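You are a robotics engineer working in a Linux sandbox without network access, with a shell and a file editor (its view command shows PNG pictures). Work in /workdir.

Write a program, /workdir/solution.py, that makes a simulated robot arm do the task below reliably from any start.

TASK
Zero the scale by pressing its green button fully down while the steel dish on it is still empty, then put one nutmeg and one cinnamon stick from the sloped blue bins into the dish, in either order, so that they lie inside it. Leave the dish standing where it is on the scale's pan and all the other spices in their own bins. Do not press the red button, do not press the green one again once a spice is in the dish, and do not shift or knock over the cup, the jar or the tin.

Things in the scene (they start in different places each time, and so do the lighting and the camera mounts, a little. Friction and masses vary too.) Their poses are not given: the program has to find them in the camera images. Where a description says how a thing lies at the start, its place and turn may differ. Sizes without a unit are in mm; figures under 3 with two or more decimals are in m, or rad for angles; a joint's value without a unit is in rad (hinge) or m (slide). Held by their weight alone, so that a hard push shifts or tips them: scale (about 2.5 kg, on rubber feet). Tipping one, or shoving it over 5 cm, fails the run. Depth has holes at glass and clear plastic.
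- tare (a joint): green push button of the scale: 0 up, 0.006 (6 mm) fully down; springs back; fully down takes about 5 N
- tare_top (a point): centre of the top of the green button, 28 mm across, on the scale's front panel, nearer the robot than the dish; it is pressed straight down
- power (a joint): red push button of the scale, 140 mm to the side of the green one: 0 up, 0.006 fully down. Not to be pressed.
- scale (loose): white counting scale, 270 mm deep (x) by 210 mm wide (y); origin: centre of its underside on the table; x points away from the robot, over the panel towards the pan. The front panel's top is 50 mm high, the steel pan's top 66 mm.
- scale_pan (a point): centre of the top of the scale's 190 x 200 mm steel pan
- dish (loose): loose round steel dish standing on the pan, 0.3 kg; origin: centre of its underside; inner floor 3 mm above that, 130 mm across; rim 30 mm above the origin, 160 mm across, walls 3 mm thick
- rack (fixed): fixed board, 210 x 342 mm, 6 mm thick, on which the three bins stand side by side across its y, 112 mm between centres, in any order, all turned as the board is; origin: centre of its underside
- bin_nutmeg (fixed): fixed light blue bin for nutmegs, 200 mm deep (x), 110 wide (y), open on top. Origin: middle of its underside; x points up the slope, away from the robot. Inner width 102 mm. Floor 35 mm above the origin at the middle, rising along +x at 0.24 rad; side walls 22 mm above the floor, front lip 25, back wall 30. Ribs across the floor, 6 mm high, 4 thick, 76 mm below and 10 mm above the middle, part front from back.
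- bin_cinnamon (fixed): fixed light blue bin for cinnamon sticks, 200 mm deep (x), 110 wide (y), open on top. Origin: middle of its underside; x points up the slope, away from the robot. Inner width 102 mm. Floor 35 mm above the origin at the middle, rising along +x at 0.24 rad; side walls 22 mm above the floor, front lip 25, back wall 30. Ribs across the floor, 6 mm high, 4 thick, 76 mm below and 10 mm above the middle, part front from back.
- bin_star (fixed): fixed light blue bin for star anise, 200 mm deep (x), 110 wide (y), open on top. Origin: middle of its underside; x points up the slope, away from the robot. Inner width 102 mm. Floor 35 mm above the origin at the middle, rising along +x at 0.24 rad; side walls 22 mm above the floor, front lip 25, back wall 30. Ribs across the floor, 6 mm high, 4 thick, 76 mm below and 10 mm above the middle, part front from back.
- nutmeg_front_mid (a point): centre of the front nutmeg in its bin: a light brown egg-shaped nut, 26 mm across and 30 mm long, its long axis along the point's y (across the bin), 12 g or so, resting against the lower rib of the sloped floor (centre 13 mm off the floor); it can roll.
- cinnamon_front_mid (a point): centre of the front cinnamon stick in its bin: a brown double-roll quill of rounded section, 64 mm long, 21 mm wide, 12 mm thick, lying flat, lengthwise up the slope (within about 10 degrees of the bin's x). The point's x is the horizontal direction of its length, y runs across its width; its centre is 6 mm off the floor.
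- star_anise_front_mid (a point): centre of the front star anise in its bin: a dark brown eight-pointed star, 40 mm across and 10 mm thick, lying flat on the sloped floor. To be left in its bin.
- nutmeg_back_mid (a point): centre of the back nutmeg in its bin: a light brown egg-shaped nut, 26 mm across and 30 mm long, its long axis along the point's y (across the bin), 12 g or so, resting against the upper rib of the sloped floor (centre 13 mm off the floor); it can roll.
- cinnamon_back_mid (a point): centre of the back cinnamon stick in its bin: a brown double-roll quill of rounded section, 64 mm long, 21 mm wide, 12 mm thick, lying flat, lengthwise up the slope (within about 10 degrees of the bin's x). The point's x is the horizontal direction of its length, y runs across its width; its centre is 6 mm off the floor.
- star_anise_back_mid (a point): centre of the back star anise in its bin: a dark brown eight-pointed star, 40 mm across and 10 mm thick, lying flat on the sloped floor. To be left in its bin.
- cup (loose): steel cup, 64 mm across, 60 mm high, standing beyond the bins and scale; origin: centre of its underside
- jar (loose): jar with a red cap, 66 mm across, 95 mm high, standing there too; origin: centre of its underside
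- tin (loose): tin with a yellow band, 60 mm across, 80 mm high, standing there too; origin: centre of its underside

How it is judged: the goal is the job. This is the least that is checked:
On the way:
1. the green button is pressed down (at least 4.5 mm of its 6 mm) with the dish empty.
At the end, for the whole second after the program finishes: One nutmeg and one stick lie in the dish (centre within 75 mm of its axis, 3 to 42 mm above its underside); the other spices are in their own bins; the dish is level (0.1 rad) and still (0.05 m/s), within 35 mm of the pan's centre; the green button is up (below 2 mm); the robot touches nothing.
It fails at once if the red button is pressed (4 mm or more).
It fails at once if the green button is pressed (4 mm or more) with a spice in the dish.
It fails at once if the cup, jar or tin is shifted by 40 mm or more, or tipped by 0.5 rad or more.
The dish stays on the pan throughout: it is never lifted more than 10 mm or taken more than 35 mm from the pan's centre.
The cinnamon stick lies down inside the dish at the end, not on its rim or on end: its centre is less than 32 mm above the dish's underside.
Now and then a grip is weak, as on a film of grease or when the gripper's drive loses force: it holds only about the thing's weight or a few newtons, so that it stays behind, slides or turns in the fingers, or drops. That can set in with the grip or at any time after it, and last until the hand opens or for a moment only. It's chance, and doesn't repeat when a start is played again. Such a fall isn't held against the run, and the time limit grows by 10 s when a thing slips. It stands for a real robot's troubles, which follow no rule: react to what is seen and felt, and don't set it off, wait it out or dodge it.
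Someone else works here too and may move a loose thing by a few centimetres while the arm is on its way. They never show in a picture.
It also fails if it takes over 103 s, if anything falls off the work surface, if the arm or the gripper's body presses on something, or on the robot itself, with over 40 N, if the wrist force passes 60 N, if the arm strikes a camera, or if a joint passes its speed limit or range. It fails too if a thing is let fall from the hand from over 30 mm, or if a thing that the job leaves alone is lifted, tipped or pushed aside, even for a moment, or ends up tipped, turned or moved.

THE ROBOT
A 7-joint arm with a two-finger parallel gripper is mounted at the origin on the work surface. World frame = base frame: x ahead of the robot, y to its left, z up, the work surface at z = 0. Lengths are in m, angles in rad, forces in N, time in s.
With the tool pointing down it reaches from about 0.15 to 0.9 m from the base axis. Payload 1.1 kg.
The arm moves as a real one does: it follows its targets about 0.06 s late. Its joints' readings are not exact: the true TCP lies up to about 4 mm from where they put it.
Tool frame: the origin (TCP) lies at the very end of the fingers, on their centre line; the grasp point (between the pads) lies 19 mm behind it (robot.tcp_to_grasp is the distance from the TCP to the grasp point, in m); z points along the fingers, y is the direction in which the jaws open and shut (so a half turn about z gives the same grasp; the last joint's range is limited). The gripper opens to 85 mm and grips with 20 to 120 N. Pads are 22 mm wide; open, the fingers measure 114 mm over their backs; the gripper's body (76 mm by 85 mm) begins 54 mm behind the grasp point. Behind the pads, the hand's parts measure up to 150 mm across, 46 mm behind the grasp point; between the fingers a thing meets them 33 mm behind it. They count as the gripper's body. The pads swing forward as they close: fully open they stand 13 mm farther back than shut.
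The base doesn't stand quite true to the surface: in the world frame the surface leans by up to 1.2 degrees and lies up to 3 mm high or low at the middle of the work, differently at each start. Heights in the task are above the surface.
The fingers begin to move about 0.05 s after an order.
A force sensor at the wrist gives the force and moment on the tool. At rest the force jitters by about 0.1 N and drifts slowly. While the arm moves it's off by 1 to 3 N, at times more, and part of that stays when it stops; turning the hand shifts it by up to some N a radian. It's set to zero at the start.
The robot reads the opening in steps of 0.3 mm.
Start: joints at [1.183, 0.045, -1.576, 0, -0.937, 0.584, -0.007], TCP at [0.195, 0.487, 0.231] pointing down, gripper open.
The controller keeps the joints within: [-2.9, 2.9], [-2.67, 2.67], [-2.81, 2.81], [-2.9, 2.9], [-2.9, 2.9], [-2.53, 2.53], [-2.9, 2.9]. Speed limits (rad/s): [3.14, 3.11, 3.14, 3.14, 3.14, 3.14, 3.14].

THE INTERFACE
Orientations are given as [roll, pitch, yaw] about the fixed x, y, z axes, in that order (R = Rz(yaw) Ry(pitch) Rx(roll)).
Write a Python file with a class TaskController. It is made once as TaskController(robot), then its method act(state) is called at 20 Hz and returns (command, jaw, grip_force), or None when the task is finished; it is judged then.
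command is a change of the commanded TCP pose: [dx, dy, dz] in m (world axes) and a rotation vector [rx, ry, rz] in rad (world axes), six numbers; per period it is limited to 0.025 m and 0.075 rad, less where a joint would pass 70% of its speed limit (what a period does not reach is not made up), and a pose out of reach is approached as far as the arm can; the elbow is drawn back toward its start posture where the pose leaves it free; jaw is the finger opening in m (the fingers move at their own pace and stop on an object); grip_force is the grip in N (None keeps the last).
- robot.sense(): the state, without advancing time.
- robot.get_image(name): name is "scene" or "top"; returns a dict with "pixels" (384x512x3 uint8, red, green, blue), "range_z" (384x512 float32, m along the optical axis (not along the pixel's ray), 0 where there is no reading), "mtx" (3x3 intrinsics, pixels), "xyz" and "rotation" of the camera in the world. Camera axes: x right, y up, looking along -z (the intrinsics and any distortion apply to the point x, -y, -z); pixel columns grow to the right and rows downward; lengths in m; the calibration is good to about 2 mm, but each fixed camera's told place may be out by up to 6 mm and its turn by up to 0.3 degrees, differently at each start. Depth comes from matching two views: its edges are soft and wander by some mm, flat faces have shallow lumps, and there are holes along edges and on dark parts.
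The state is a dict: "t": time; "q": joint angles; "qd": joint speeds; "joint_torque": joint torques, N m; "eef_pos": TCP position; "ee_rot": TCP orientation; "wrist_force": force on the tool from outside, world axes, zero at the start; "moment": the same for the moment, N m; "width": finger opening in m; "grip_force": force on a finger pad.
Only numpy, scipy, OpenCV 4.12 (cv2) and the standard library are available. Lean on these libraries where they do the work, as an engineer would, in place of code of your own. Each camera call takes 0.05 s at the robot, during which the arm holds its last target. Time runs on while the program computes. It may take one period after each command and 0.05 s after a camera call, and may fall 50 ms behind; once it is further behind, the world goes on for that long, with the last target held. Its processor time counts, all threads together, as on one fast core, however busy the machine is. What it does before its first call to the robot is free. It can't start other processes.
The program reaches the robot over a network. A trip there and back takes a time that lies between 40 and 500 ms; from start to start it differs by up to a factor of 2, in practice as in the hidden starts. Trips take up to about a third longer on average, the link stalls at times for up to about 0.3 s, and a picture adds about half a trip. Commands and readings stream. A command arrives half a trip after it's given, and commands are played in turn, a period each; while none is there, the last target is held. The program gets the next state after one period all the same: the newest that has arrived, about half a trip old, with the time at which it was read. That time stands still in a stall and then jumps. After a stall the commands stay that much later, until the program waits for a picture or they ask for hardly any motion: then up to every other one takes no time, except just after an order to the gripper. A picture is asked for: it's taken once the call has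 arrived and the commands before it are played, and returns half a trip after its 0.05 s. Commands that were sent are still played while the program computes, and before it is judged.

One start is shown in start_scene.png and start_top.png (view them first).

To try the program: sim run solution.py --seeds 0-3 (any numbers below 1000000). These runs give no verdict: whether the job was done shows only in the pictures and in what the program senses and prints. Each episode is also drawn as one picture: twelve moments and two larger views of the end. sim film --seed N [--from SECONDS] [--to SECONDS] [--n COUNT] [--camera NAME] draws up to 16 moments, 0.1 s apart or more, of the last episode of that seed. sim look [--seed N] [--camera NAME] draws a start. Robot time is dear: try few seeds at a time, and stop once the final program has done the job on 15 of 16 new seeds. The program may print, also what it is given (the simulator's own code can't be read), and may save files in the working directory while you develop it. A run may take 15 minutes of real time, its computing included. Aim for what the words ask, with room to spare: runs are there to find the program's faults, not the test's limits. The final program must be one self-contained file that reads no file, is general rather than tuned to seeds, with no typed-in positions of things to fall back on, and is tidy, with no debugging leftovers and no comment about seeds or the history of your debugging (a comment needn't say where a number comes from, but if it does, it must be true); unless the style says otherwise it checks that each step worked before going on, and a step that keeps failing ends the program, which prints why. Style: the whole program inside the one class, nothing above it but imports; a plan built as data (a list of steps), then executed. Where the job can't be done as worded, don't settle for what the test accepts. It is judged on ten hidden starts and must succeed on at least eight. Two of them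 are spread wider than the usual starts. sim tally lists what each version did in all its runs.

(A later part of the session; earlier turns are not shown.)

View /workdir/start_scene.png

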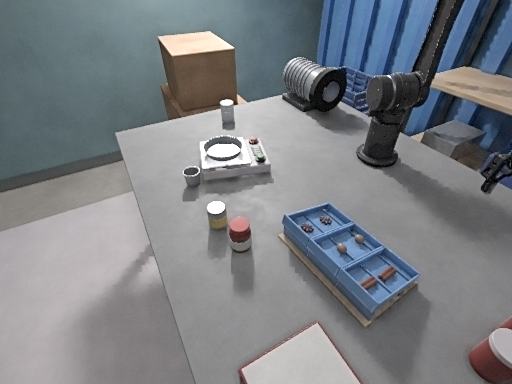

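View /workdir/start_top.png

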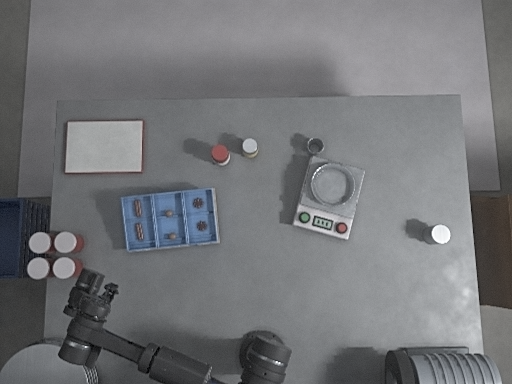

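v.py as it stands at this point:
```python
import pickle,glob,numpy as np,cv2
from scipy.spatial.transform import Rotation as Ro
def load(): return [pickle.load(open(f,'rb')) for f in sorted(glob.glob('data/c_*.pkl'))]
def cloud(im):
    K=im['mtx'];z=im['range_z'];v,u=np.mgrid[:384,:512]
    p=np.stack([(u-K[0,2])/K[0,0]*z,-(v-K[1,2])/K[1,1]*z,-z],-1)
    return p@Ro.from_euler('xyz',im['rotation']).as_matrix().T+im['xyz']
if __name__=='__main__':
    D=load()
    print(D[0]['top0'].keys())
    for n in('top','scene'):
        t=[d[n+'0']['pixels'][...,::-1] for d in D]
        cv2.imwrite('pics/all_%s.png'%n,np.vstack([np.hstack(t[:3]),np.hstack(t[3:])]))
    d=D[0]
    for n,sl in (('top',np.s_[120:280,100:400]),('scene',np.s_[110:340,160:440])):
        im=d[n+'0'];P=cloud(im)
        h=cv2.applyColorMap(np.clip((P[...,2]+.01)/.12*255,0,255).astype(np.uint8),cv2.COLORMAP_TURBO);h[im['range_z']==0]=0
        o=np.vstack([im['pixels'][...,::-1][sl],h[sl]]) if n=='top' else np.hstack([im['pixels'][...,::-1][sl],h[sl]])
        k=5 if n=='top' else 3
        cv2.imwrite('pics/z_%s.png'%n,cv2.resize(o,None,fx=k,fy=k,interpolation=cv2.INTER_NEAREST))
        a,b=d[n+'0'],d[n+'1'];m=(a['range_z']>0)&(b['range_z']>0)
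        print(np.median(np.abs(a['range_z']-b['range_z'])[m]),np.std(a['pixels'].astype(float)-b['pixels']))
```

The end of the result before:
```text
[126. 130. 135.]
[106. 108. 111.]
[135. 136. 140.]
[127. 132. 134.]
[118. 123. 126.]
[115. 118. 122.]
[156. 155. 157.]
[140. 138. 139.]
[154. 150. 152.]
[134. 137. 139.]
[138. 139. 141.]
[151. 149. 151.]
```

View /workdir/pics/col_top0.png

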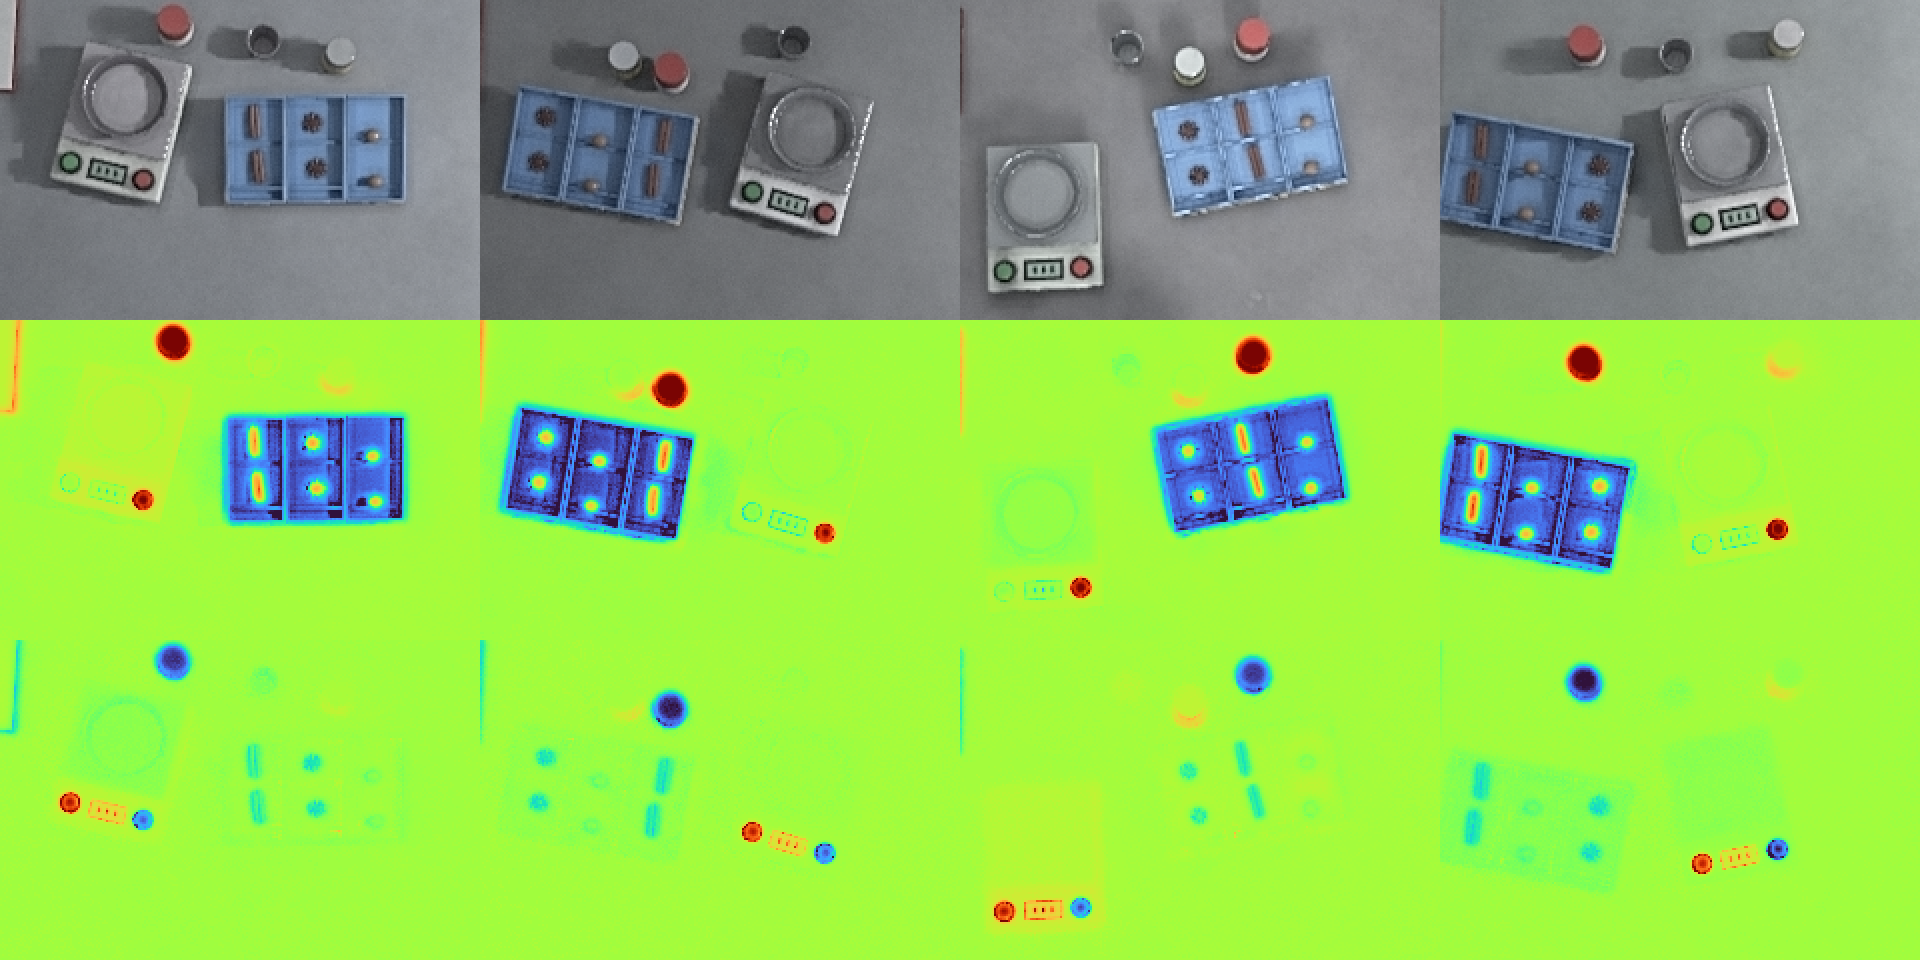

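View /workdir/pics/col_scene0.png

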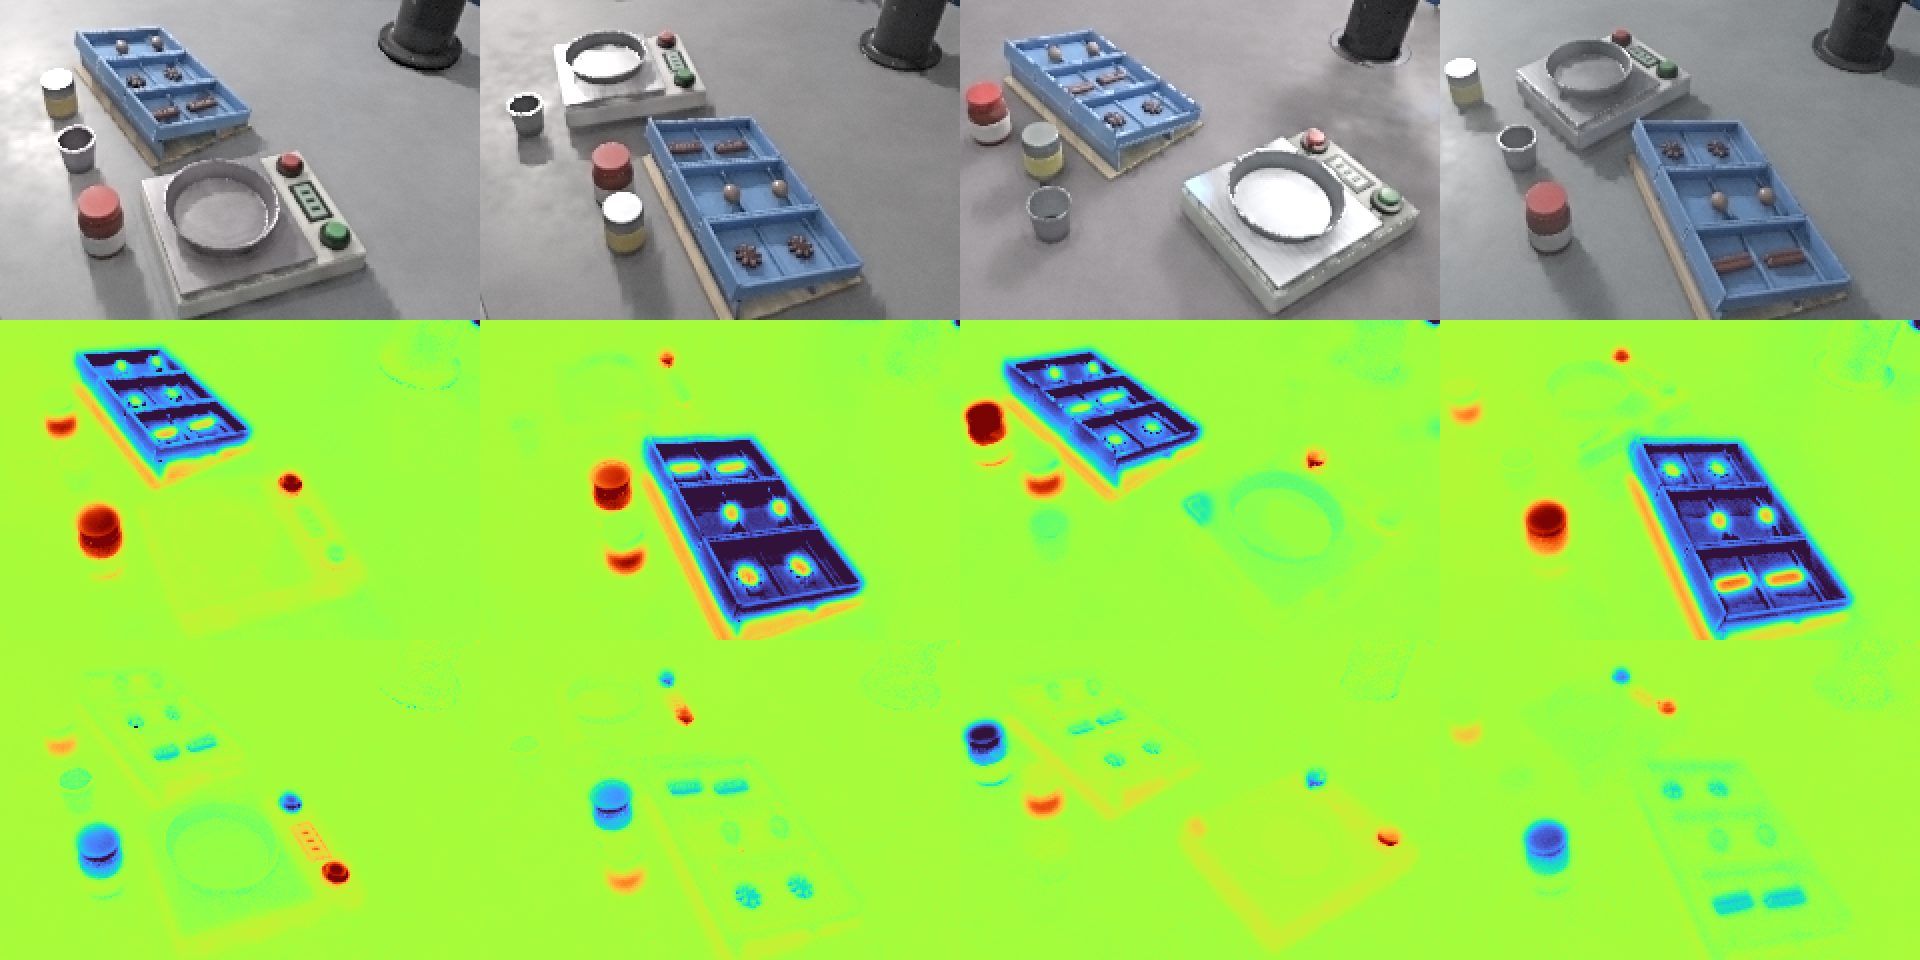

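```bash
cd /workdir; cat > solution.py <<'E'
from types import SimpleNamespace

import cv2
import numpy as np
from scipy.optimize import linear_sum_assignment
from scipy.spatial.transform import Rotation


class TaskController:
    """Zero the scale, then put one cinnamon stick and one nutmeg into its dish.

    Things are mapped from the top camera as a place (x, y) and a height above the table.
    A look at the robot's own fingers ties that map to the arm sideways, and touches tie it
    in height. The scene camera checks, just before each descent, that nothing was moved.
    Steps are generators that yield one command per period.
    """

    class StepFailed(Exception):
        """A step's own check found that it did not work."""

    # Each step: (method, arguments, how many steps to go back when it fails).
    PLAN = [
        ("survey", (), 0),
        ("calibrate", (), 0),
        ("zero_scale", (), 0),
        ("pick", ("cinnamon",), 0),
        ("place", ("cinnamon",), 1),
        ("confirm", ("cinnamon",), 2),
        ("pick", ("nutmeg",), 0),
        ("place", ("nutmeg",), 1),
        ("confirm", ("nutmeg",), 2),
        ("inspect", (), 6),
    ]
    MAX_FAILURES = 5

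    # Things. Heights are above the table; the scale's frame lies midway between its buttons.
    SLOPE, BIN_FLOOR, BIN_PITCH = 0.24, 0.041, 0.112
    RACK_HALF = np.array([0.100, 0.167])
    BUTTON_TOP, BUTTON_GAP, BUTTON_STROKE = 0.066, 0.140, 0.006
    SCALE_FRONT, PAN_FRONT, SCALE_BACK, SCALE_HALF_WIDTH = -0.035, 0.040, 0.235, 0.105
    PANEL_TOP, PAN_TOP, DISH_FLOOR, DISH_RIM = 0.050, 0.066, 0.069, 0.096
    FLOOR_RADIUS, RIM_RADIUS = 0.065, 0.0785
    SIZES = {  # length, width between the jaws, height
        "cinnamon": (0.064, 0.021, 0.012),
        "nutmeg": (0.026, 0.030, 0.026),
        "star": (0.040, 0.040, 0.010),
    }

    # Robot.
    PERIOD, SPEED, TURN_RATE = 0.05, 0.25, 0.6
    GRIP_FORCE, EMPTY_WIDTH = 20.0, 0.007
    TRAVEL_HEIGHT = 0.14
    LOOKOUTS = [(0.29, 0.0), (0.38, 1.2), (0.38, -1.2)]  # radius, bearing
    # Half of the shut gripper's outline, as edges (y0, z0, y1, z1) in the tool frame, in mm.
    OUTLINE = [(0, 0, 5, 0), (13.5, -12, 13.5, -36), (20, -43, 29, -43),
               (33, -46.5, 59, -80.5), (61, -86, 61, -98)]

    CELL = 0.002
    WORKSPACE = (0.10, 0.90, -0.62, 0.62)

    def __init__(self, robot):
        self.robot = robot
        self.state = self.previous = robot.sense()
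        self.pos = np.array(self.state["eef_pos"], float)
        self.rot = Rotation.from_euler("xyz", self.state["ee_rot"])
        self.jaw = 0.0
        self.planes = {}              # table plane as each camera sees it
        self.table = np.zeros(3)      # table plane as the arm feels it
        self.offset = np.zeros(2)     # from the map to the arm's frame
        self.top = self.scene = None  # latest unobstructed views
        self.view_is_current = False
        self.rack = self.scale = self.dish = self.green = self.red = None
        self.spices, self.chosen, self.clutter = [], {}, []
        self.tried_spots = []
        self.held = None
        self.steps = self.execute()

    def act(self, state):
        self.previous, self.state = self.state, state
        return next(self.steps, None)

    def execute(self):
        failures = [0] * len(self.PLAN)
        index = 0
        while index < len(self.PLAN):
            name, args, back = self.PLAN[index]
            try:
                yield from getattr(self, name)(*args)
                index += 1
            except self.StepFailed as reason:
                failures[index] += 1
                print(f"{self.state['t']:.1f} s: {' '.join((name, *args))} failed: {reason}")
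                if failures[index] >= self.MAX_FAILURES:
                    print("Giving up: this step keeps failing.")
                    yield from self.rise()
                    return
                index -= back
        print(f"{self.state['t']:.1f} s: done.")

    def require(self, condition, reason):
        if not condition:
            raise self.StepFailed(reason)

    # ------------------------------------------------------------------ steps

    def survey(self):
        """Map the table, the rack, the spices and the scale from the start pose."""
        yield self.hold()
        self.top, self.scene = self.capture("top"), self.capture("scene")
        self.table = (self.top.plane + self.scene.plane) / 2
        self.table[2] *= 0.4  # the table's height is told more closely than the cameras'
        self.rack = self.find_rack(self.top)
        self.find_scale(self.top)
        self.identify_spices(self.top)
        self.view_is_current = True

    def calibrate(self):
        """Show the shut fingers to the top camera to learn how its map lies to the arm."""
        spot = self.plain_spot(self.top)
        self.tried_spots.append(spot)
        rot = self.leaning(np.arctan2(spot[1], spot[0]), 0.75)
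        yield from self.move(self.point(spot, 0.20), rot)
        view = self.capture("top")
        yield self.hold()
        self.offset = self.find_finger_offset(view)
        self.tried_spots = []

    def zero_scale(self):
        """Press the green button with the shut fingers until it bottoms out."""
        if not self.view_is_current:
            yield from self.look()
        self.view_is_current = False
        self.require(not any(self.in_dish(s.xy) for s in self.spices), "the dish is not empty")
        self.jaw = 0.0
        rot = self.upright(self.scale.yaw)
        button = self.point(self.green, self.BUTTON_TOP)
        axis = rot.apply([0, 0, 1])
        yield from self.travel(button - 0.035 * axis, rot)
        self.require(not self.was_moved(self.sight_button), "the scale was moved")
        yield from self.move(button - 0.010 * axis, rot, speed=0.05)
        touch = yield from self.feel(axis, 0.026, 9.0)
        yield from self.move(button - 0.03 * axis, rot, settle=False)
        self.require(touch.hit, "no button was felt")
        stroke = touch.depth[-1] - touch.depth[np.flatnonzero(touch.force < 0.8)[-1]]
        self.require(stroke > 0.0042, f"the button gave only {1000 * stroke:.1f} mm")
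        self.table[2] += touch.pos[2] + self.BUTTON_STROKE - button[2]

    def pick(self, kind):
        """Grip the chosen spice wherever it lies now, and lift it."""
        yield from self.locate(kind)
        spice = self.chosen[kind]
        if self.is_delivered(spice):
            return
        self.view_is_current = False
        grasp = self.plan_grasp(spice)
        self.require(grasp.clearance > 0.001, "there is no room for the fingers")
        _, width, height = self.SIZES[kind]
        floor, rot = self.point(grasp.xy, grasp.floor), grasp.rot
        axis = rot.apply([0, 0, 1])
        swing = self.pad_setback(grasp.opening) - self.pad_setback(width)
        self.jaw = grasp.opening
        yield from self.travel(floor - (height + 0.03) * axis, rot)
        self.require(not self.was_moved(lambda view: self.sight_spice(view, spice)), "it was moved")

        # An undisturbed spice is straddled briskly; a fallen or hemmed-in one by feel.
        sure = not spice.disturbed and grasp.clearance > 0.004
        start = grasp.tip + 0.004 if sure else height + 0.008
        touch = yield from self.feel(axis, (floor - self.pos) @ axis - start, 6.0, brisk=True)
        if not touch.hit:
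            end = grasp.tip if kind == "nutmeg" else -0.008
            touch = yield from self.feel(axis, (floor - self.pos) @ axis - end, 3.0)
        if touch.hit:
            level = (floor - touch.pos) @ axis
            if level > height - 0.003:
                spice.disturbed = True
                raise self.StepFailed("the fingers landed on something")
            yield from self.move(touch.pos - (swing + 0.001) * axis, rot, settle=False)

        spice.disturbed = True
        yield from self.set_jaw(0.0)
        if not 0.5 * width < self.state["width"] < width + 0.006:
            reason = f"the jaws stopped at {1000 * self.state['width']:.1f} mm"
            yield from self.set_jaw(grasp.opening)
            raise self.StepFailed(reason)
        self.held = SimpleNamespace(spice=spice, tip=grasp.tip)
        spice.xy_known = False
        yield from self.rise()

    def place(self, kind):
        """Set the held spice down on a free part of the dish's floor."""
        if self.held is None:
            return
        for _ in range(self.MAX_FAILURES):
            spot = self.plan_release(self.held.spice)
            floor = self.point(spot.xy, self.DISH_FLOOR)
            axis = spot.rot.apply([0, 0, 1])
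            yield from self.travel(floor - (self.TRAVEL_HEIGHT - self.DISH_FLOOR) * axis, spot.rot)
            if not self.was_moved(self.sight_dish):
                break
            yield from self.look()
            self.view_is_current = False
        self.held.spice.xy = spot.xy
        tip = self.held.tip
        touch = yield from self.feel(axis, (floor - self.pos) @ axis - tip - 0.005, 5.0, brisk=True)
        if not touch.hit:
            yield from self.feel(axis, (floor - self.pos) @ axis - tip + 0.002, 2.0)
        self.held = None
        yield from self.set_jaw(spot.opening)

    def confirm(self, kind):
        """See that the spice lies in the dish."""
        yield from self.locate(kind)
        self.require(self.is_delivered(self.chosen[kind]), "it does not lie in the dish")

    def inspect(self):
        """See that both spices lie in the dish and all the others in their own bins."""
        if not self.view_is_current:
            yield from self.look()
        for spice in self.spices:
            if spice is self.chosen.get(spice.kind):
                self.require(self.is_delivered(spice), f"the {spice.kind} is not in the dish")
            else:
                self.require(self.bin_of(spice.xy) == spice.bin, f"a {spice.kind} left its bin")

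    def locate(self, kind):
        """Make sure that the chosen spice's place is known, trying each lookout."""
        spice = self.chosen[kind]
        for lookout in range(len(self.LOOKOUTS)):
            if lookout or not self.view_is_current:
                yield from self.look(lookout)
            if spice.xy_known:
                return
        self.view_is_current = False
        raise self.StepFailed("it is nowhere to be seen")

    def look(self, lookout=0):
        """Take the arm out of the top camera's way and bring the map up to date."""
        radius, bearing = self.LOOKOUTS[lookout]
        xy = radius * np.array([np.cos(bearing), np.sin(bearing)])
        yield from self.travel(self.point(xy, 0.17), self.leaning(bearing, 0.2), settle=False)
        self.top, self.scene = self.capture("top"), self.capture("scene")
        self.find_scale(self.top)
        self.track_spices(self.top)
        self.view_is_current = True

    def was_moved(self, sight):
        """Whether the scene camera now sees a thing elsewhere than at the last look."""
        before = sight(self.scene)
        if before is None:
            return False
        now = sight(self.capture("scene"))
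        return now is None or np.linalg.norm(now - before) > 0.006

    # ----------------------------------------------------------------- motion

    def command(self, pos, rot):
        if self.held and self.state["width"] < self.EMPTY_WIDTH:
            self.held = None
            raise self.StepFailed("it slipped out of the fingers")
        change = np.r_[pos - self.pos, (rot * self.rot.inv()).as_rotvec()]
        self.pos, self.rot = np.array(pos, float), rot
        return change, self.jaw, self.GRIP_FORCE

    def hold(self):
        return self.command(self.pos, self.rot)

    def state_is_fresh(self):
        return self.state["t"] > self.previous["t"]

    def move(self, pos, rot, speed=SPEED, settle=True):
        """Go straight to a pose; if asked, wait there and make up what the arm did not reach."""
        for _ in range(3):
            start, start_rot = self.pos, self.rot
            turn = (rot * start_rot.inv()).as_rotvec()
            length = np.linalg.norm(pos - start)
            duration = max(length / speed, np.sqrt(length / 0.3), np.linalg.norm(turn) / self.TURN_RATE)
            for u in np.linspace(0, 1, int(duration / self.PERIOD) + 3)[1:]:
                u = u * u * (3 - 2 * u)
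                yield self.command(start + u * (pos - start), Rotation.from_rotvec(u * turn) * start_rot)
            if not settle or (yield from self.settle()):
                return
        raise self.StepFailed("the arm cannot reach its pose")

    def settle(self):
        """Wait for rest. If the arm is off its target, adopt its pose and return False."""
        still = 0
        while True:
            yield self.hold()
            if not self.state_is_fresh():
                continue
            pos, rot = self.state["eef_pos"], Rotation.from_euler("xyz", self.state["ee_rot"])
            resting = (np.linalg.norm(pos - self.previous["eef_pos"]) < 0.0003
                       and np.abs(self.state["qd"]).max() < 0.05)
            still = still + 1 if resting else 0
            error = max(np.linalg.norm(pos - self.pos), 0.15 * (rot * self.rot.inv()).magnitude())
            if (still >= 2 and error < 0.001) or (still >= 9 and error < 0.002):
                return True
            if still >= 9:
                self.pos, self.rot = np.array(pos, float), rot
                return False

    def rise(self):
        """Back out along the fingers to the travel height."""
        axis = self.rot.apply([0, 0, 1])
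        climb = self.height_of(self.table, self.pos) - self.TRAVEL_HEIGHT
        if climb < -0.003:
            yield from self.move(self.pos + climb / -axis[2] * axis, self.rot, settle=False)

    def travel(self, pos, rot, settle=True):
        """Go to a pose over the top of everything, coming down along the fingers."""
        yield from self.rise()
        axis = rot.apply([0, 0, 1])
        climb = self.height_of(self.table, pos) - self.TRAVEL_HEIGHT
        if climb < -0.003:
            yield from self.move(pos + climb / -axis[2] * axis, rot)
        yield from self.move(pos, rot, settle=settle)

    def feel(self, axis, distance, limit, brisk=False):
        """Advance until the force against the motion passes the limit or the distance is covered.

        The arm is stiff and its readings come late, so the target is never let far ahead of
        the last reading: that bounds the force of a touch.
        """
        speed, lead = (0.04, 0.010) if brisk else (0.006, 0.0012)
        start, origin = self.pos, self.state["eef_pos"]
        rest = (self.state["wrist_force"] + self.previous["wrist_force"]) / 2
        depth, force, sent, stale = [0.0], [0.0], 0.0, 0
        while sent < distance and force[-1] < limit:
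            stale = max(stale - 1, 0) if self.state_is_fresh() else stale + 1
            if not stale:
                step = np.clip(depth[-1] + lead - sent, 0.00004, speed * self.PERIOD)
                sent = min(sent + step, distance)
            yield self.command(start + sent * axis, self.rot)
            depth.append((self.state["eef_pos"] - origin) @ axis)
            force.append((rest - self.state["wrist_force"]) @ axis)
        for _ in range(15):  # the readings catch up with the target
            if force[-1] >= limit or abs(depth[-1] - sent) < 0.0004:
                break
            yield self.hold()
            depth.append((self.state["eef_pos"] - origin) @ axis)
            force.append((rest - self.state["wrist_force"]) @ axis)
        touch = SimpleNamespace(hit=force[-1] >= limit, pos=self.state["eef_pos"],
                                depth=np.array(depth), force=np.array(force))
        if touch.hit:
            yield self.command(start + (depth[-1] - 0.0003) * axis, self.rot)
        return touch

    def set_jaw(self, width):
        """Order an opening and wait until the fingers have moved and stopped."""
        self.jaw = width
        ordered, still = self.state["t"], 0
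        while still < 3 and self.state["t"] < ordered + 3.0:
            yield self.hold()
            if self.state_is_fresh():
                stopped = abs(self.state["width"] - self.previous["width"]) < 0.0002
                arrived = (abs(self.state["width"] - width) < 0.002 or self.state["t"] > ordered + 1.2
                           or (width == 0 and self.state["grip_force"] > 0.5 * self.GRIP_FORCE))
                still = still + 1 if stopped and arrived else 0

    # --------------------------------------------------------------- geometry

    @staticmethod
    def turn(xy, angle):
        c, s = np.cos(angle), np.sin(angle)
        return np.asarray(xy) @ np.array([[c, s], [-s, c]])

    def to_local(self, frame, xy):
        return self.turn(xy - frame.xy, -frame.yaw)

    def to_map(self, frame, xy):
        return frame.xy + self.turn(xy, frame.yaw)

    def level_of(self, plane, xy):
        """A plane is its two slopes and its level at the middle of the workspace."""
        return plane[0] * (xy[..., 0] - np.mean(self.WORKSPACE[:2])) + plane[1] * xy[..., 1] + plane[2]

    def height_of(self, plane, points):
        return points[..., 2] - self.level_of(plane, points)

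    def point(self, xy, height):
        """A place and height on the map as a point in the arm's frame."""
        xy = xy + self.offset
        return np.r_[xy, height + self.level_of(self.table, xy)]

    @staticmethod
    def leaning(bearing, lean):
        """The hand pointing down and outward."""
        return Rotation.from_euler("xyz", [np.pi, -lean, bearing])

    @staticmethod
    def facing(heading, slopes):
        """The hand square to a surface of these slopes, its pads lying along the heading."""
        z = np.r_[slopes, -1.0]
        x = np.array([np.cos(heading), np.sin(heading), 0.0])
        x[2] = x[:2] @ slopes
        x, z = x / np.linalg.norm(x), z / np.linalg.norm(z)
        return Rotation.from_matrix(np.column_stack([x, np.cross(z, x), z]))

    def upright(self, heading):
        return self.facing(heading, self.table[:2])

    @staticmethod
    def outward(heading, xy):
        """Of a heading and its reverse, the one that points away from the robot."""
        bearing = np.arctan2(xy[1], xy[0])
        return bearing + (heading - bearing + np.pi / 2) % np.pi - np.pi / 2

    @staticmethod
    def pad_setback(opening):
        """About how far the fingertips stand behind the TCP at this opening."""
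        return 0.013 * (opening / 0.085) ** 2.7

    def on_rack(self, xy, margin=0.0):
        return np.all(np.abs(self.to_local(self.rack, xy)) < self.RACK_HALF + margin, axis=-1)

    def on_scale(self, xy, margin=0.0):
        local = self.to_local(self.scale, xy)
        return ((local[..., 0] > self.SCALE_FRONT - margin) & (local[..., 0] < self.SCALE_BACK + margin)
                & (np.abs(local[..., 1]) < self.SCALE_HALF_WIDTH + margin))

    def in_dish(self, xy, radius=RIM_RADIUS):
        return np.linalg.norm(xy - self.dish, axis=-1) < radius

    def bin_of(self, xy):
        return round(self.to_local(self.rack, xy)[1] / self.BIN_PITCH) if self.on_rack(xy) else None

    def bin_floor(self, xy):
        return self.BIN_FLOOR + np.tan(self.SLOPE) * self.to_local(self.rack, xy)[..., 0]

    def support(self, xy):
        """Height of what a thing at this place would lie on."""
        on_scale = self.on_scale(xy)
        on_pan = on_scale & (self.to_local(self.scale, xy)[..., 0] > self.PAN_FRONT)
        return np.select([self.in_dish(xy), on_pan, on_scale, self.on_rack(xy)],
                         [self.DISH_FLOOR, self.PAN_TOP, self.PANEL_TOP, self.bin_floor(xy)], 0.0)

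    def outline(self, spice):
        """Points round a spice, seen from above."""
        length, width, _ = self.SIZES[spice.kind]
        angle = np.linspace(0, 2 * np.pi, 40, endpoint=False)
        ring = np.column_stack([np.cos(angle), np.sin(angle)])
        if spice.kind == "cinnamon":
            return self.to_map(spice, ring / np.abs(ring).max(1, keepdims=True) * [length / 2, width / 2])
        return spice.xy + ring * width / 2

    def is_delivered(self, spice):
        if not spice.xy_known:
            return False
        rim = self.RIM_RADIUS + 0.003
        return self.in_dish(spice.xy, self.FLOOR_RADIUS) and self.in_dish(self.outline(spice), rim).all()

    # --------------------------------------------------------- grasp planning

    def obstacles(self, target, near):
        """Points (x, y, height) on the edges and tops of all that the hand must miss."""
        parts = []

        def add(xy, height):
            parts.append(np.column_stack([xy, np.broadcast_to(height, len(xy))]))

        def line(frame, a, b):
            return self.to_map(frame, np.linspace(a, b, int(np.hypot(*np.subtract(b, a)) / 0.003)))

        def circle(centre, radius):
            angle = np.arange(0, 2 * np.pi, 0.003 / radius)
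            return centre + radius * np.column_stack([np.cos(angle), np.sin(angle)])

        x, y = self.RACK_HALF
        sides = [i * self.BIN_PITCH + s * 0.051 for i in (-1, 0, 1) for s in (-1, 1)] + [-y, y]
        walls = [((-x, side), (x, side), 0.022) for side in sides]
        for along, height in [(-x, 0.025), (0.004 - x, 0.025), (x - 0.004, 0.030), (x, 0.030)]:
            walls.append(((along, -y), (along, y), height))
        for a, b, height in walls:
            xy = line(self.rack, a, b)
            add(xy, self.bin_floor(xy) + height)
        half = self.SCALE_HALF_WIDTH
        add(line(self.scale, (self.SCALE_FRONT, -half), (self.SCALE_FRONT, half)), self.PANEL_TOP)
        for along in (self.PAN_FRONT, self.SCALE_BACK):
            add(line(self.scale, (along, -half), (along, half)), self.PAN_TOP)
        for side in (-half, half):
            add(line(self.scale, (self.SCALE_FRONT, side), (self.PAN_FRONT, side)), self.PANEL_TOP)
            add(line(self.scale, (self.PAN_FRONT, side), (self.SCALE_BACK, side)), self.PAN_TOP)
        for button in (self.green, self.red):
            for radius in (0.010, 0.021):
                add(circle(button, radius), self.BUTTON_TOP + 0.004)
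        add(circle(self.dish, self.FLOOR_RADIUS + 0.003), self.DISH_FLOOR + 0.008)
        for radius in (self.RIM_RADIUS - 0.002, self.RIM_RADIUS + 0.002):
            add(circle(self.dish, radius), self.DISH_RIM)
        for spice in self.spices:
            if spice is not target and spice.xy_known:
                xy = self.outline(spice)
                add(xy, self.support(xy) + self.SIZES[spice.kind][2])

        cloud = self.top.cloud
        cloud = cloud[(cloud[:, 2] > 0.02) & (cloud[:, 2] < 0.12)]
        xy = cloud[:, :2]
        known = self.on_rack(xy, 0.018) | self.on_scale(xy, 0.018)
        parts.append(cloud[~known & (np.linalg.norm(xy - target.xy, axis=1) > 0.035)])
        points = np.vstack(parts)
        return points[np.linalg.norm(points[:, :2] - near, axis=1) < 0.14]

    @staticmethod
    def clearance(points, boxes):
        """Least sideways gap between points (x, y, height) and boxes that reach upward.

        A box is (half length in x, least |y|, greatest |y|, height of its underside).
        """
        gap = 1.0
        for half_x, inner, outer, bottom in boxes:
            x, y = np.abs(points[points[:, 2] > bottom, :2]).T
            dx, dy = x - half_x, np.maximum(inner - y, y - outer)
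            outside = np.hypot(np.maximum(dx, 0), np.maximum(dy, 0))
            gap = np.min(outside + np.minimum(np.maximum(dx, dy), 0), initial=gap)
        return gap

    @staticmethod
    def hand_boxes(opening, tip):
        """Pads, finger backs, knuckles, links and body, with the fingertips at this height."""
        half = opening / 2
        return [(0.011, half, half + 0.007, tip + 0.001), (0.011, half, half + 0.0145, tip + 0.005),
                (0.018, 0.0, half + 0.032, tip + 0.037), (0.020, 0.0, 0.075, tip + 0.055),
                (0.043, 0.0, 0.045, tip + 0.066)]

    def seen_from_hand(self, points, xy, floor, heading, slopes):
        """Map points as (along the pads, across them, above the surface)."""
        return self.facing(heading, slopes).apply(points - np.r_[xy, floor], inverse=True) * [1, -1, -1]

    def plan_grasp(self, spice):
        """The heading, opening and sideways shift that leave the fingers the most room."""
        _, width, height = self.SIZES[spice.kind]
        in_bin = self.on_rack(spice.xy)
        uphill = self.turn([1.0, 0.0], self.rack.yaw) * in_bin
        slopes = np.tan(self.SLOPE) * uphill
        if spice.kind == "cinnamon":
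            centre, tip = spice.xy, 0.002
            usual, turns, slides = spice.yaw, [0.0], [0.0, -0.01, 0.01, -0.02, 0.02]
        else:
            centre, tip = spice.xy + 0.003 * uphill, 0.006  # clear of the rib that it rests against
            usual = self.rack.yaw if in_bin else np.arctan2(centre[1], centre[0])
            turns, slides = np.linspace(-np.pi / 2, np.pi / 2, 12, endpoint=False), [0.0]
        centre = centre + slopes * height / 2
        points = self.obstacles(spice, centre)
        best = None
        for turn in turns:
            heading = self.outward(usual + turn, centre)
            local = self.seen_from_hand(points, centre, self.support(centre), heading, slopes)
            for slide in slides:
                for shift in np.linspace(-0.006, 0.006, 7):
                    for spare in (0.004, 0.006, 0.008, 0.011):
                        opening = width + 2 * spare
                        room = self.clearance(local - [slide, shift, 0], self.hand_boxes(opening, tip))
                        room = min(room, spare - abs(shift))
                        score = room - 0.1 * abs(shift) - 0.15 * abs(slide) - 0.006 * abs(turn)
                        if best is None or score > best.score:
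                            best = SimpleNamespace(score=score, clearance=room, opening=opening, tip=tip,
                                                   xy=centre + self.turn([slide, shift], heading),
                                                   rot=self.facing(heading, slopes + self.table[:2]))
        best.floor = float(self.support(centre)) + slopes @ (best.xy - centre)
        return best

    def plan_release(self, spice):
        """A pose in the dish clear of its wall and contents; the stick is laid off centre."""
        length, width, _ = self.SIZES[spice.kind]
        opening = width + 0.010
        boxes = self.hand_boxes(opening, 0.002) + [(length / 2, 0.0, width / 2, 0.002)]
        points = self.obstacles(spice, self.dish)
        liked = np.array([0.0, 0.020 if spice.kind == "cinnamon" else 0.0])
        shifts = np.mgrid[-3:4, -3:4].reshape(2, -1).T * 0.010
        best = None
        for turn in (0.0, -0.7, 0.7, -1.4, 1.4):
            heading = np.arctan2(self.dish[1], self.dish[0]) + turn
            local = self.seen_from_hand(points, self.dish, self.DISH_FLOOR, heading, np.zeros(2))
            local = local[local[:, 2] > 0]
            for shift in shifts:
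                room = min(self.clearance(local - np.r_[shift, 0], boxes), 0.012)
                score = room - 0.05 * np.linalg.norm(shift - liked) - 0.002 * abs(turn)
                if best is None or score > best.score:
                    best = SimpleNamespace(score=score, opening=opening, rot=self.upright(heading),
                                           xy=self.dish + self.turn(shift, heading))
        return best

    # ------------------------------------------------------------- perception

    def capture(self, name):
        """A picture as brightness, two chroma channels and points (x, y, height) of the workspace."""
        image = self.robot.get_image(name)
        view = SimpleNamespace(mtx=np.asarray(image["mtx"]), xyz=np.asarray(image["xyz"]),
                               axes=Rotation.from_euler("xyz", image["rotation"]).as_matrix())
        depth = image["range_z"]
        rows, cols = np.indices(depth.shape)
        rays = np.dstack([(cols - view.mtx[0, 2]) / view.mtx[0, 0],
                          (view.mtx[1, 2] - rows) / view.mtx[1, 1], -np.ones(depth.shape)])
        points = view.xyz + (rays * depth[..., None]) @ view.axes.T
        x0, x1, y0, y1 = self.WORKSPACE
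        inside = ((depth > 0) & (points[..., 0] > x0) & (points[..., 0] < x1)
                  & (points[..., 1] > y0) & (points[..., 1] < y1))
        points = points[inside]
        if name not in self.planes:
            self.planes[name] = self.fit_table(points)
        view.plane = self.planes[name]
        view.cloud = np.column_stack([points[:, :2], self.height_of(view.plane, points)])
        table_colour = np.median(image["pixels"][inside][np.abs(view.cloud[:, 2]) < 0.008][::5], axis=0)
        r, g, b = cv2.split((image["pixels"] / table_colour).astype(np.float32))
        view.bright = (r + g + b) / 3
        shade = cv2.GaussianBlur(view.bright, (0, 0), 1.5) + 0.05
        view.warm, view.green = (r - b) / shade, (g - (r + b) / 2) / shade
        return view

    def fit_table(self, points):
        terms = np.column_stack([points[:, 0] - np.mean(self.WORKSPACE[:2]), points[:, 1], np.ones(len(points))])
        plane = np.zeros(3)
        for tolerance in (0.025, 0.012, 0.008, 0.008):
            near = np.abs(terms @ plane - points[:, 2]) < tolerance
            plane = np.linalg.lstsq(terms[near], points[near, 2], rcond=None)[0]
        return plane

    def grid(self, centre=None, reach=None):
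        """Map places, one CELL apart, round a centre or over the whole workspace."""
        x0, x1, y0, y1 = self.WORKSPACE if centre is None else np.add.outer(centre, [-reach, reach]).ravel()
        return np.dstack(np.meshgrid(np.arange(x0, x1, self.CELL), np.arange(y0, y1, self.CELL), indexing="ij"))

    def sample(self, view, channel, xy, height):
        """A channel of a view at a 2-D array of map places and heights."""
        points = np.dstack([xy, height + self.level_of(view.plane, xy)])
        x, y, z = np.moveaxis((points - view.xyz) @ view.axes, -1, 0)
        cols, rows = view.mtx[0, 2] - view.mtx[0, 0] * x / z, view.mtx[1, 2] + view.mtx[1, 1] * y / z
        return cv2.remap(channel, cols.astype(np.float32), rows.astype(np.float32), cv2.INTER_LINEAR,
                         borderMode=cv2.BORDER_REPLICATE)

    def blobs(self, strength, xy):
        """Place, direction and extent of each patch of positive strength."""
        count, labels, stats, _ = cv2.connectedComponentsWithStats((strength > 0).astype(np.uint8))
        found = []
        for label in range(1, count):
            area = stats[label, cv2.CC_STAT_AREA] * self.CELL ** 2
            if area > 0.010 ** 2:
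                mask = labels == label
                variances, axes = np.linalg.eigh(np.cov(xy[mask].T))
                width, length = 4 * np.sqrt(np.abs(variances))
                found.append(SimpleNamespace(
                    xy=np.average(xy[mask], axis=0, weights=np.sqrt(strength[mask])),
                    yaw=np.arctan2(axes[1, 1], axes[0, 1]), length=length, width=width,
                    peak=strength[mask].max(), area=area))
        return found

    def find_rack(self, view):
        """Frame and colour of the three bins, from the blue rectangle of their wall tops."""
        xy = self.grid()
        height = self.BIN_FLOOR + 0.022
        self.rack = None
        for _ in range(3):
            warm = self.sample(view, view.warm, xy, height)
            contours, _ = cv2.findContours((warm < -0.2).astype(np.uint8), cv2.RETR_EXTERNAL, cv2.CHAIN_APPROX_NONE)
            self.require(contours, "no blue bins are seen")
            cols, rows = max(contours, key=cv2.contourArea)[:, 0].T
            centre, size, angle = cv2.minAreaRect(xy[rows, cols].astype(np.float32))
            self.require(np.abs(np.sort(size) - 2 * self.RACK_HALF).max() < 0.025, "the bins are not seen whole")
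            yaw = np.radians(angle) + (np.pi / 2 if size[0] > size[1] else 0)
            self.rack = SimpleNamespace(xy=np.array(centre), yaw=self.outward(yaw, centre))
            height = np.clip(self.bin_floor(xy), 0.01, 0.07) + 0.022
        return self.rack

    def green_button(self, view, xy):
        green = cv2.GaussianBlur(self.sample(view, view.green, xy, self.BUTTON_TOP), (0, 0), 2)
        found = [b for b in self.blobs(green - 0.6 * green.max(), xy) if b.length < 0.06]
        return max(found, key=lambda b: b.peak).xy if found and green.max() > 0.06 else None

    def find_scale(self, view):
        """Both buttons, the scale's frame and the dish."""
        green = self.green_button(view, self.grid() if self.green is None else self.grid(self.green, 0.12))
        self.require(green is not None, "the green button is not seen")
        xy = self.grid(green, self.BUTTON_GAP + 0.04)
        red = self.sample(view, view.warm - 2 * view.green, xy, self.BUTTON_TOP)
        found = [b for b in self.blobs(cv2.GaussianBlur(red, (0, 0), 2) - 0.35, xy)
                 if b.length < 0.055 and abs(np.linalg.norm(b.xy - green) - self.BUTTON_GAP) < 0.008]
        self.require(found, "the red button is not seen")
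        self.green, self.red = green, max(found, key=lambda b: b.peak).xy
        across, middle = self.green - self.red, (self.green + self.red) / 2
        self.scale = SimpleNamespace(xy=middle, yaw=self.outward(np.arctan2(-across[0], across[1]), middle))
        pan = self.to_map(self.scale, [(self.PAN_FRONT + self.SCALE_BACK) / 2, 0])
        dish = self.rim_by_depth(view, pan, 0.04)
        self.require(dish is not None, "the dish is not seen")
        self.dish = self.rim_by_edges(view, dish)

    def rim_by_depth(self, view, near, reach):
        """Centre of the ring of points that stands highest above the pan."""
        cloud = view.cloud
        cloud = cloud[(np.linalg.norm(cloud[:, :2] - near, axis=1) < self.RIM_RADIUS + 1.5 * reach)
                      & (cloud[:, 2] > self.PAN_TOP + 0.008) & (cloud[:, 2] < self.DISH_RIM + 0.010)]
        xy = self.grid(near, self.RIM_RADIUS + reach)
        edges = [np.r_[line, line[-1] + self.CELL] - self.CELL / 2 for line in (xy[:, 0, 0], xy[0, :, 1])]
        votes = np.histogram2d(*cloud[:, :2].T, bins=edges, weights=cloud[:, 2] - self.PAN_TOP - 0.008)[0]
        radius = np.hypot(*np.mgrid[-45:46, -45:46]) * self.CELL
        ring = np.exp(-0.5 * ((radius - self.RIM_RADIUS + 0.002) / 0.005) ** 2)
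        score = cv2.filter2D(votes, -1, ring, borderType=cv2.BORDER_CONSTANT)
        score[np.linalg.norm(xy - near, axis=-1) > reach] = 0
        return xy.reshape(-1, 2)[score.argmax()] if score.max() > 0.2 else None

    def rim_by_edges(self, view, near):
        """Centre of the circle of rim size with the sharpest edges."""
        centres = self.grid(near, 0.0081).reshape(-1, 1, 2)
        angle = np.linspace(0, 2 * np.pi, 90, endpoint=False)
        ring = np.column_stack([np.cos(angle), np.sin(angle)])
        inner, rim, outer = (self.sample(view, view.bright, centres + ring * (self.RIM_RADIUS + d), self.DISH_RIM)
                             for d in (-0.004, 0, 0.004))
        return centres[np.sqrt(np.abs(2 * rim - inner - outer)).mean(1).argmax(), 0]

    def brownness(self, view, xy):
        """Positive where the colour is nearer a spice's than the blue or grey that it lies on."""
        height = self.support(xy) + 0.010
        warm = self.sample(view, view.warm, xy, height)
        return warm - np.where(self.on_rack(xy, -0.007), -0.15, 0.11)

    def spice_like(self, view, strength, xy):
        """The blobs of about a spice's size, colour and height."""
        found = []
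        for blob in self.blobs(strength, xy):
            if not (0.012 < blob.width < 0.05 and blob.length < 0.10):
                continue
            floor = self.support(blob.xy)
            under = view.cloud[np.linalg.norm(view.cloud[:, :2] - blob.xy, axis=1) < 0.010, 2]
            patch = self.grid(blob.xy, 0.006)
            blob.green = self.sample(view, view.green, patch, floor + 0.010).mean()
            blob.bright = self.sample(view, view.bright, patch, floor + 0.010).mean()
            if (len(under) and -0.015 < np.median(under) - floor < 0.045 and -0.16 < blob.green < 0.03
                    and np.linalg.norm(blob.xy - self.red) > 0.015):
                found.append(blob)
        return found

    def identify_spices(self, view):
        """Tell the bins apart by their contents and choose the spices with the most room."""
        xy = self.grid()
        found = self.spice_like(view, self.brownness(view, xy), xy)
        self.clutter = [b.xy for b in found if not self.on_rack(b.xy)]
        bins = {i: sorted((b for b in found if self.bin_of(b.xy) == i), key=lambda b: -b.area)[:2]
                for i in (-1, 0, 1)}
        self.require(all(len(pair) == 2 for pair in bins.values()), "not all six spices are seen")
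        sticks = max(bins, key=lambda i: sum(b.length / b.width for b in bins[i]))
        # Star anise is darker and redder than nutmeg.
        stars, nutmegs = sorted(set(bins) - {sticks}, key=lambda i: sum(b.bright + 6 * b.green for b in bins[i]))
        self.spices = [SimpleNamespace(kind=kind, bin=i, xy=b.xy, yaw=b.yaw, xy_known=True, disturbed=False)
                       for kind, i in (("cinnamon", sticks), ("nutmeg", nutmegs), ("star", stars))
                       for b in bins[i]]
        for kind in ("cinnamon", "nutmeg"):
            self.chosen[kind] = max((s for s in self.spices if s.kind == kind),
                                    key=lambda s: self.plan_grasp(s).score)

    def track_spices(self, view):
        """Follow the spices: the untouched ones mostly lie where they did, the chosen may be anywhere."""
        xy = self.grid()
        strength = self.brownness(view, xy)
        sought = []
        for spice in self.spices:
            if self.held and spice is self.held.spice:
                continue
            outline = self.outline(spice)
            core = (spice.xy + 0.45 * (outline - spice.xy))[None]
            if spice is not self.chosen.get(spice.kind) and self.brownness(view, core).min() > -0.03:
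                corners = np.round((spice.xy + 1.15 * (outline - spice.xy) - xy[0, 0]) / self.CELL)
                cv2.fillPoly(strength, [corners[:, ::-1].astype(np.int32)], -1.0)
            else:
                sought.append(spice)
        found = [b for b in self.spice_like(view, strength, xy)
                 if all(np.linalg.norm(b.xy - place) > 0.012 for place in self.clutter)]
        cost = np.full((len(sought), len(found) + len(sought)), 0.2)  # the last columns: not seen
        for i, spice in enumerate(sought):
            for j, blob in enumerate(found):
                distance = np.linalg.norm(blob.xy - spice.xy)
                shape = 2 * abs(blob.length - 1.1 * max(self.SIZES[spice.kind][:2]))
                cost[i, j] = shape + (3 * distance if spice.xy_known and not spice.disturbed
                                      else min(distance, 0.05))
        for i, j in zip(*linear_sum_assignment(cost)):
            spice = sought[i]
            if j < len(found):
                spice.xy, spice.yaw, spice.xy_known = found[j].xy, found[j].yaw, True
            elif spice is self.chosen.get(spice.kind):
                spice.xy_known = False

    def sight_button(self, view):
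        return self.green_button(view, self.grid(self.green, 0.04))

    def sight_dish(self, view):
        return self.rim_by_depth(view, self.dish, 0.05)

    def sight_spice(self, view, spice):
        xy = self.grid(spice.xy, 0.06)
        places = [b.xy for b in self.blobs(self.brownness(view, xy), xy) if np.linalg.norm(b.xy - spice.xy) < 0.025]
        return min(places, key=lambda place: np.linalg.norm(place - spice.xy), default=None)

    def plain_spot(self, view):
        """An untried place in front of the work where the fingers would show against a light, plain ground."""
        best, best_score = None, -np.inf
        for radius in (0.38, 0.42, 0.46):
            for bearing in np.linspace(-0.8, 0.8, 17):
                spot = self.turn([radius, 0.0], bearing)
                behind = self.turn(np.moveaxis(np.mgrid[-14:5, -14:15], 0, -1) * 0.005, bearing)
                dark, light = np.percentile(self.sample(view, view.bright, spot + behind, 0.22), [3, 97])
                score = 2 * dark - light - 0.3 * abs(bearing - 0.2)
                if score > best_score and all(np.linalg.norm(spot - old) > 0.1 for old in self.tried_spots):
                    best, best_score = spot, score
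        return best

    def find_finger_offset(self, view):
        """Slide the gripper's outline over the picture until it sits on dark-to-light edges."""
        edge, normal = [], []
        for y0, z0, y1, z1 in self.OUTLINE:
            length = np.hypot(y1 - y0, z1 - z0)
            for y, z in np.linspace((y0, z0), (y1, z1), int(length / 1.5)):
                for side in (-1, 1):
                    edge.append((11, side * y, z))  # on the fingers' upper face
                    normal.append((0, side * (z0 - z1) / length, (y1 - y0) / length))
        rot = Rotation.from_euler("xyz", self.state["ee_rot"])
        edge, normal = self.state["eef_pos"] + rot.apply(edge) / 1000, rot.apply(normal)
        shifts = np.mgrid[-25:26, -25:26].reshape(2, -1).T / 1000
        outside, inside = (self.sample(view, view.bright, points[:, :2] - shifts[:, None],
                                       self.height_of(self.table, points))
                           for points in (edge + 0.003 * normal, edge - 0.003 * normal))
        contrast = np.clip((outside - inside) / (outside + inside + 0.05), -0.1, 0.5)
        best = contrast.mean(1).argmax()
        self.require(np.mean(contrast[best] > 0.08) > 0.7 and np.abs(shifts[best]).max() < 0.024,
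                     "the fingers are not seen clearly")
        return shifts[best]
E
cat > off.py <<'E'
from v import *
import time,sys
from solution import TaskController as T
class Rb:
    def __init__(s,d,k): s.d=d;s.k=k
    def sense(s): return s.d['s']
    def get_image(s,n): return s.d[n+str(s.k)]
def draw(c,size=(.25,.85,-.52,.52),h=None):
    v=c.top;xy=np.dstack(np.meshgrid(np.arange(size[1],size[0],-.001),np.arange(size[3],size[2],-.001),indexing='ij'))
    im=cv2.cvtColor(np.clip(c.sample(v,v.bright,xy,.075 if h is None else h)*140,0,255).astype(np.uint8),cv2.COLOR_GRAY2BGR)
    def dot(p,col):
        for q in np.atleast_2d(p):
            i,j=int(round((size[1]-q[0])*1e3)),int(round((size[3]-q[1])*1e3))
            if 0<=i<im.shape[0] and 0<=j<im.shape[1]: im[i,j]=col
    for n in (c.dish,c.rack.xy+[0,.08],c.rack.xy-[0,.08],c.scale.xy): dot(c.obstacles(c.spices[0],n)[:,:2],(0,255,255))
    for s in c.spices: dot(c.outline(s),{'cinnamon':(0,0,255),'nutmeg':(0,255,0),'star':(255,0,0)}[s.kind])
    return im
if __name__=='__main__':
  ims=[]
  for d in load():
    for k in range(2):
        c=T(Rb(d,k));t=time.process_time();list(c.survey());t=time.process_time()-t
        print('%.2fs'%t,'rack',c.rack.xy.round(4),round(c.rack.yaw,3),'gap',np.linalg.norm(c.green-c.red).round(4),'dish',c.to_local(c.scale,c.dish).round(4),'depth',(c.rim_by_depth(c.top,c.dish,.03)-c.dish).round(4),'scene',(c.sight_dish(c.scene)-c.dish).round(4),(c.sight_button(c.scene)-c.green).round(4),c.plain_spot(c.top).round(2),len(c.clutter))
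        if k: continue
        xy=c.grid();B=c.spice_like(c.top,c.brownness(c.top,xy),xy)
        for s in c.spices:
            b=min(B,key=lambda b:np.linalg.norm(b.xy-s.xy));ss=c.sight_spice(c.scene,s)
            g=c.plan_grasp(s) if s.kind!='star' else None
            print('   ',s.kind,((c.to_local(c.rack,s.xy)-[0,s.bin*.112])*1e3).round(1),'L%.0f W%.0f br%.2f gr%.3f pk%.2f'%(b.length*1e3,b.width*1e3,b.bright,b.green,b.peak),'yaw%.2f'%(c.outward(s.yaw,s.xy)-c.rack.yaw),None if ss is None else ((ss-s.xy)*1e3).round(),g and (round(g.clearance*1e3,1),round(g.opening,3)))
        ims.append(draw(c))
  cv2.imwrite('pics/off.png',np.vstack([np.hstack(ims[i:i+2]) for i in (0,2,4)]))
E
python3 off.py
```

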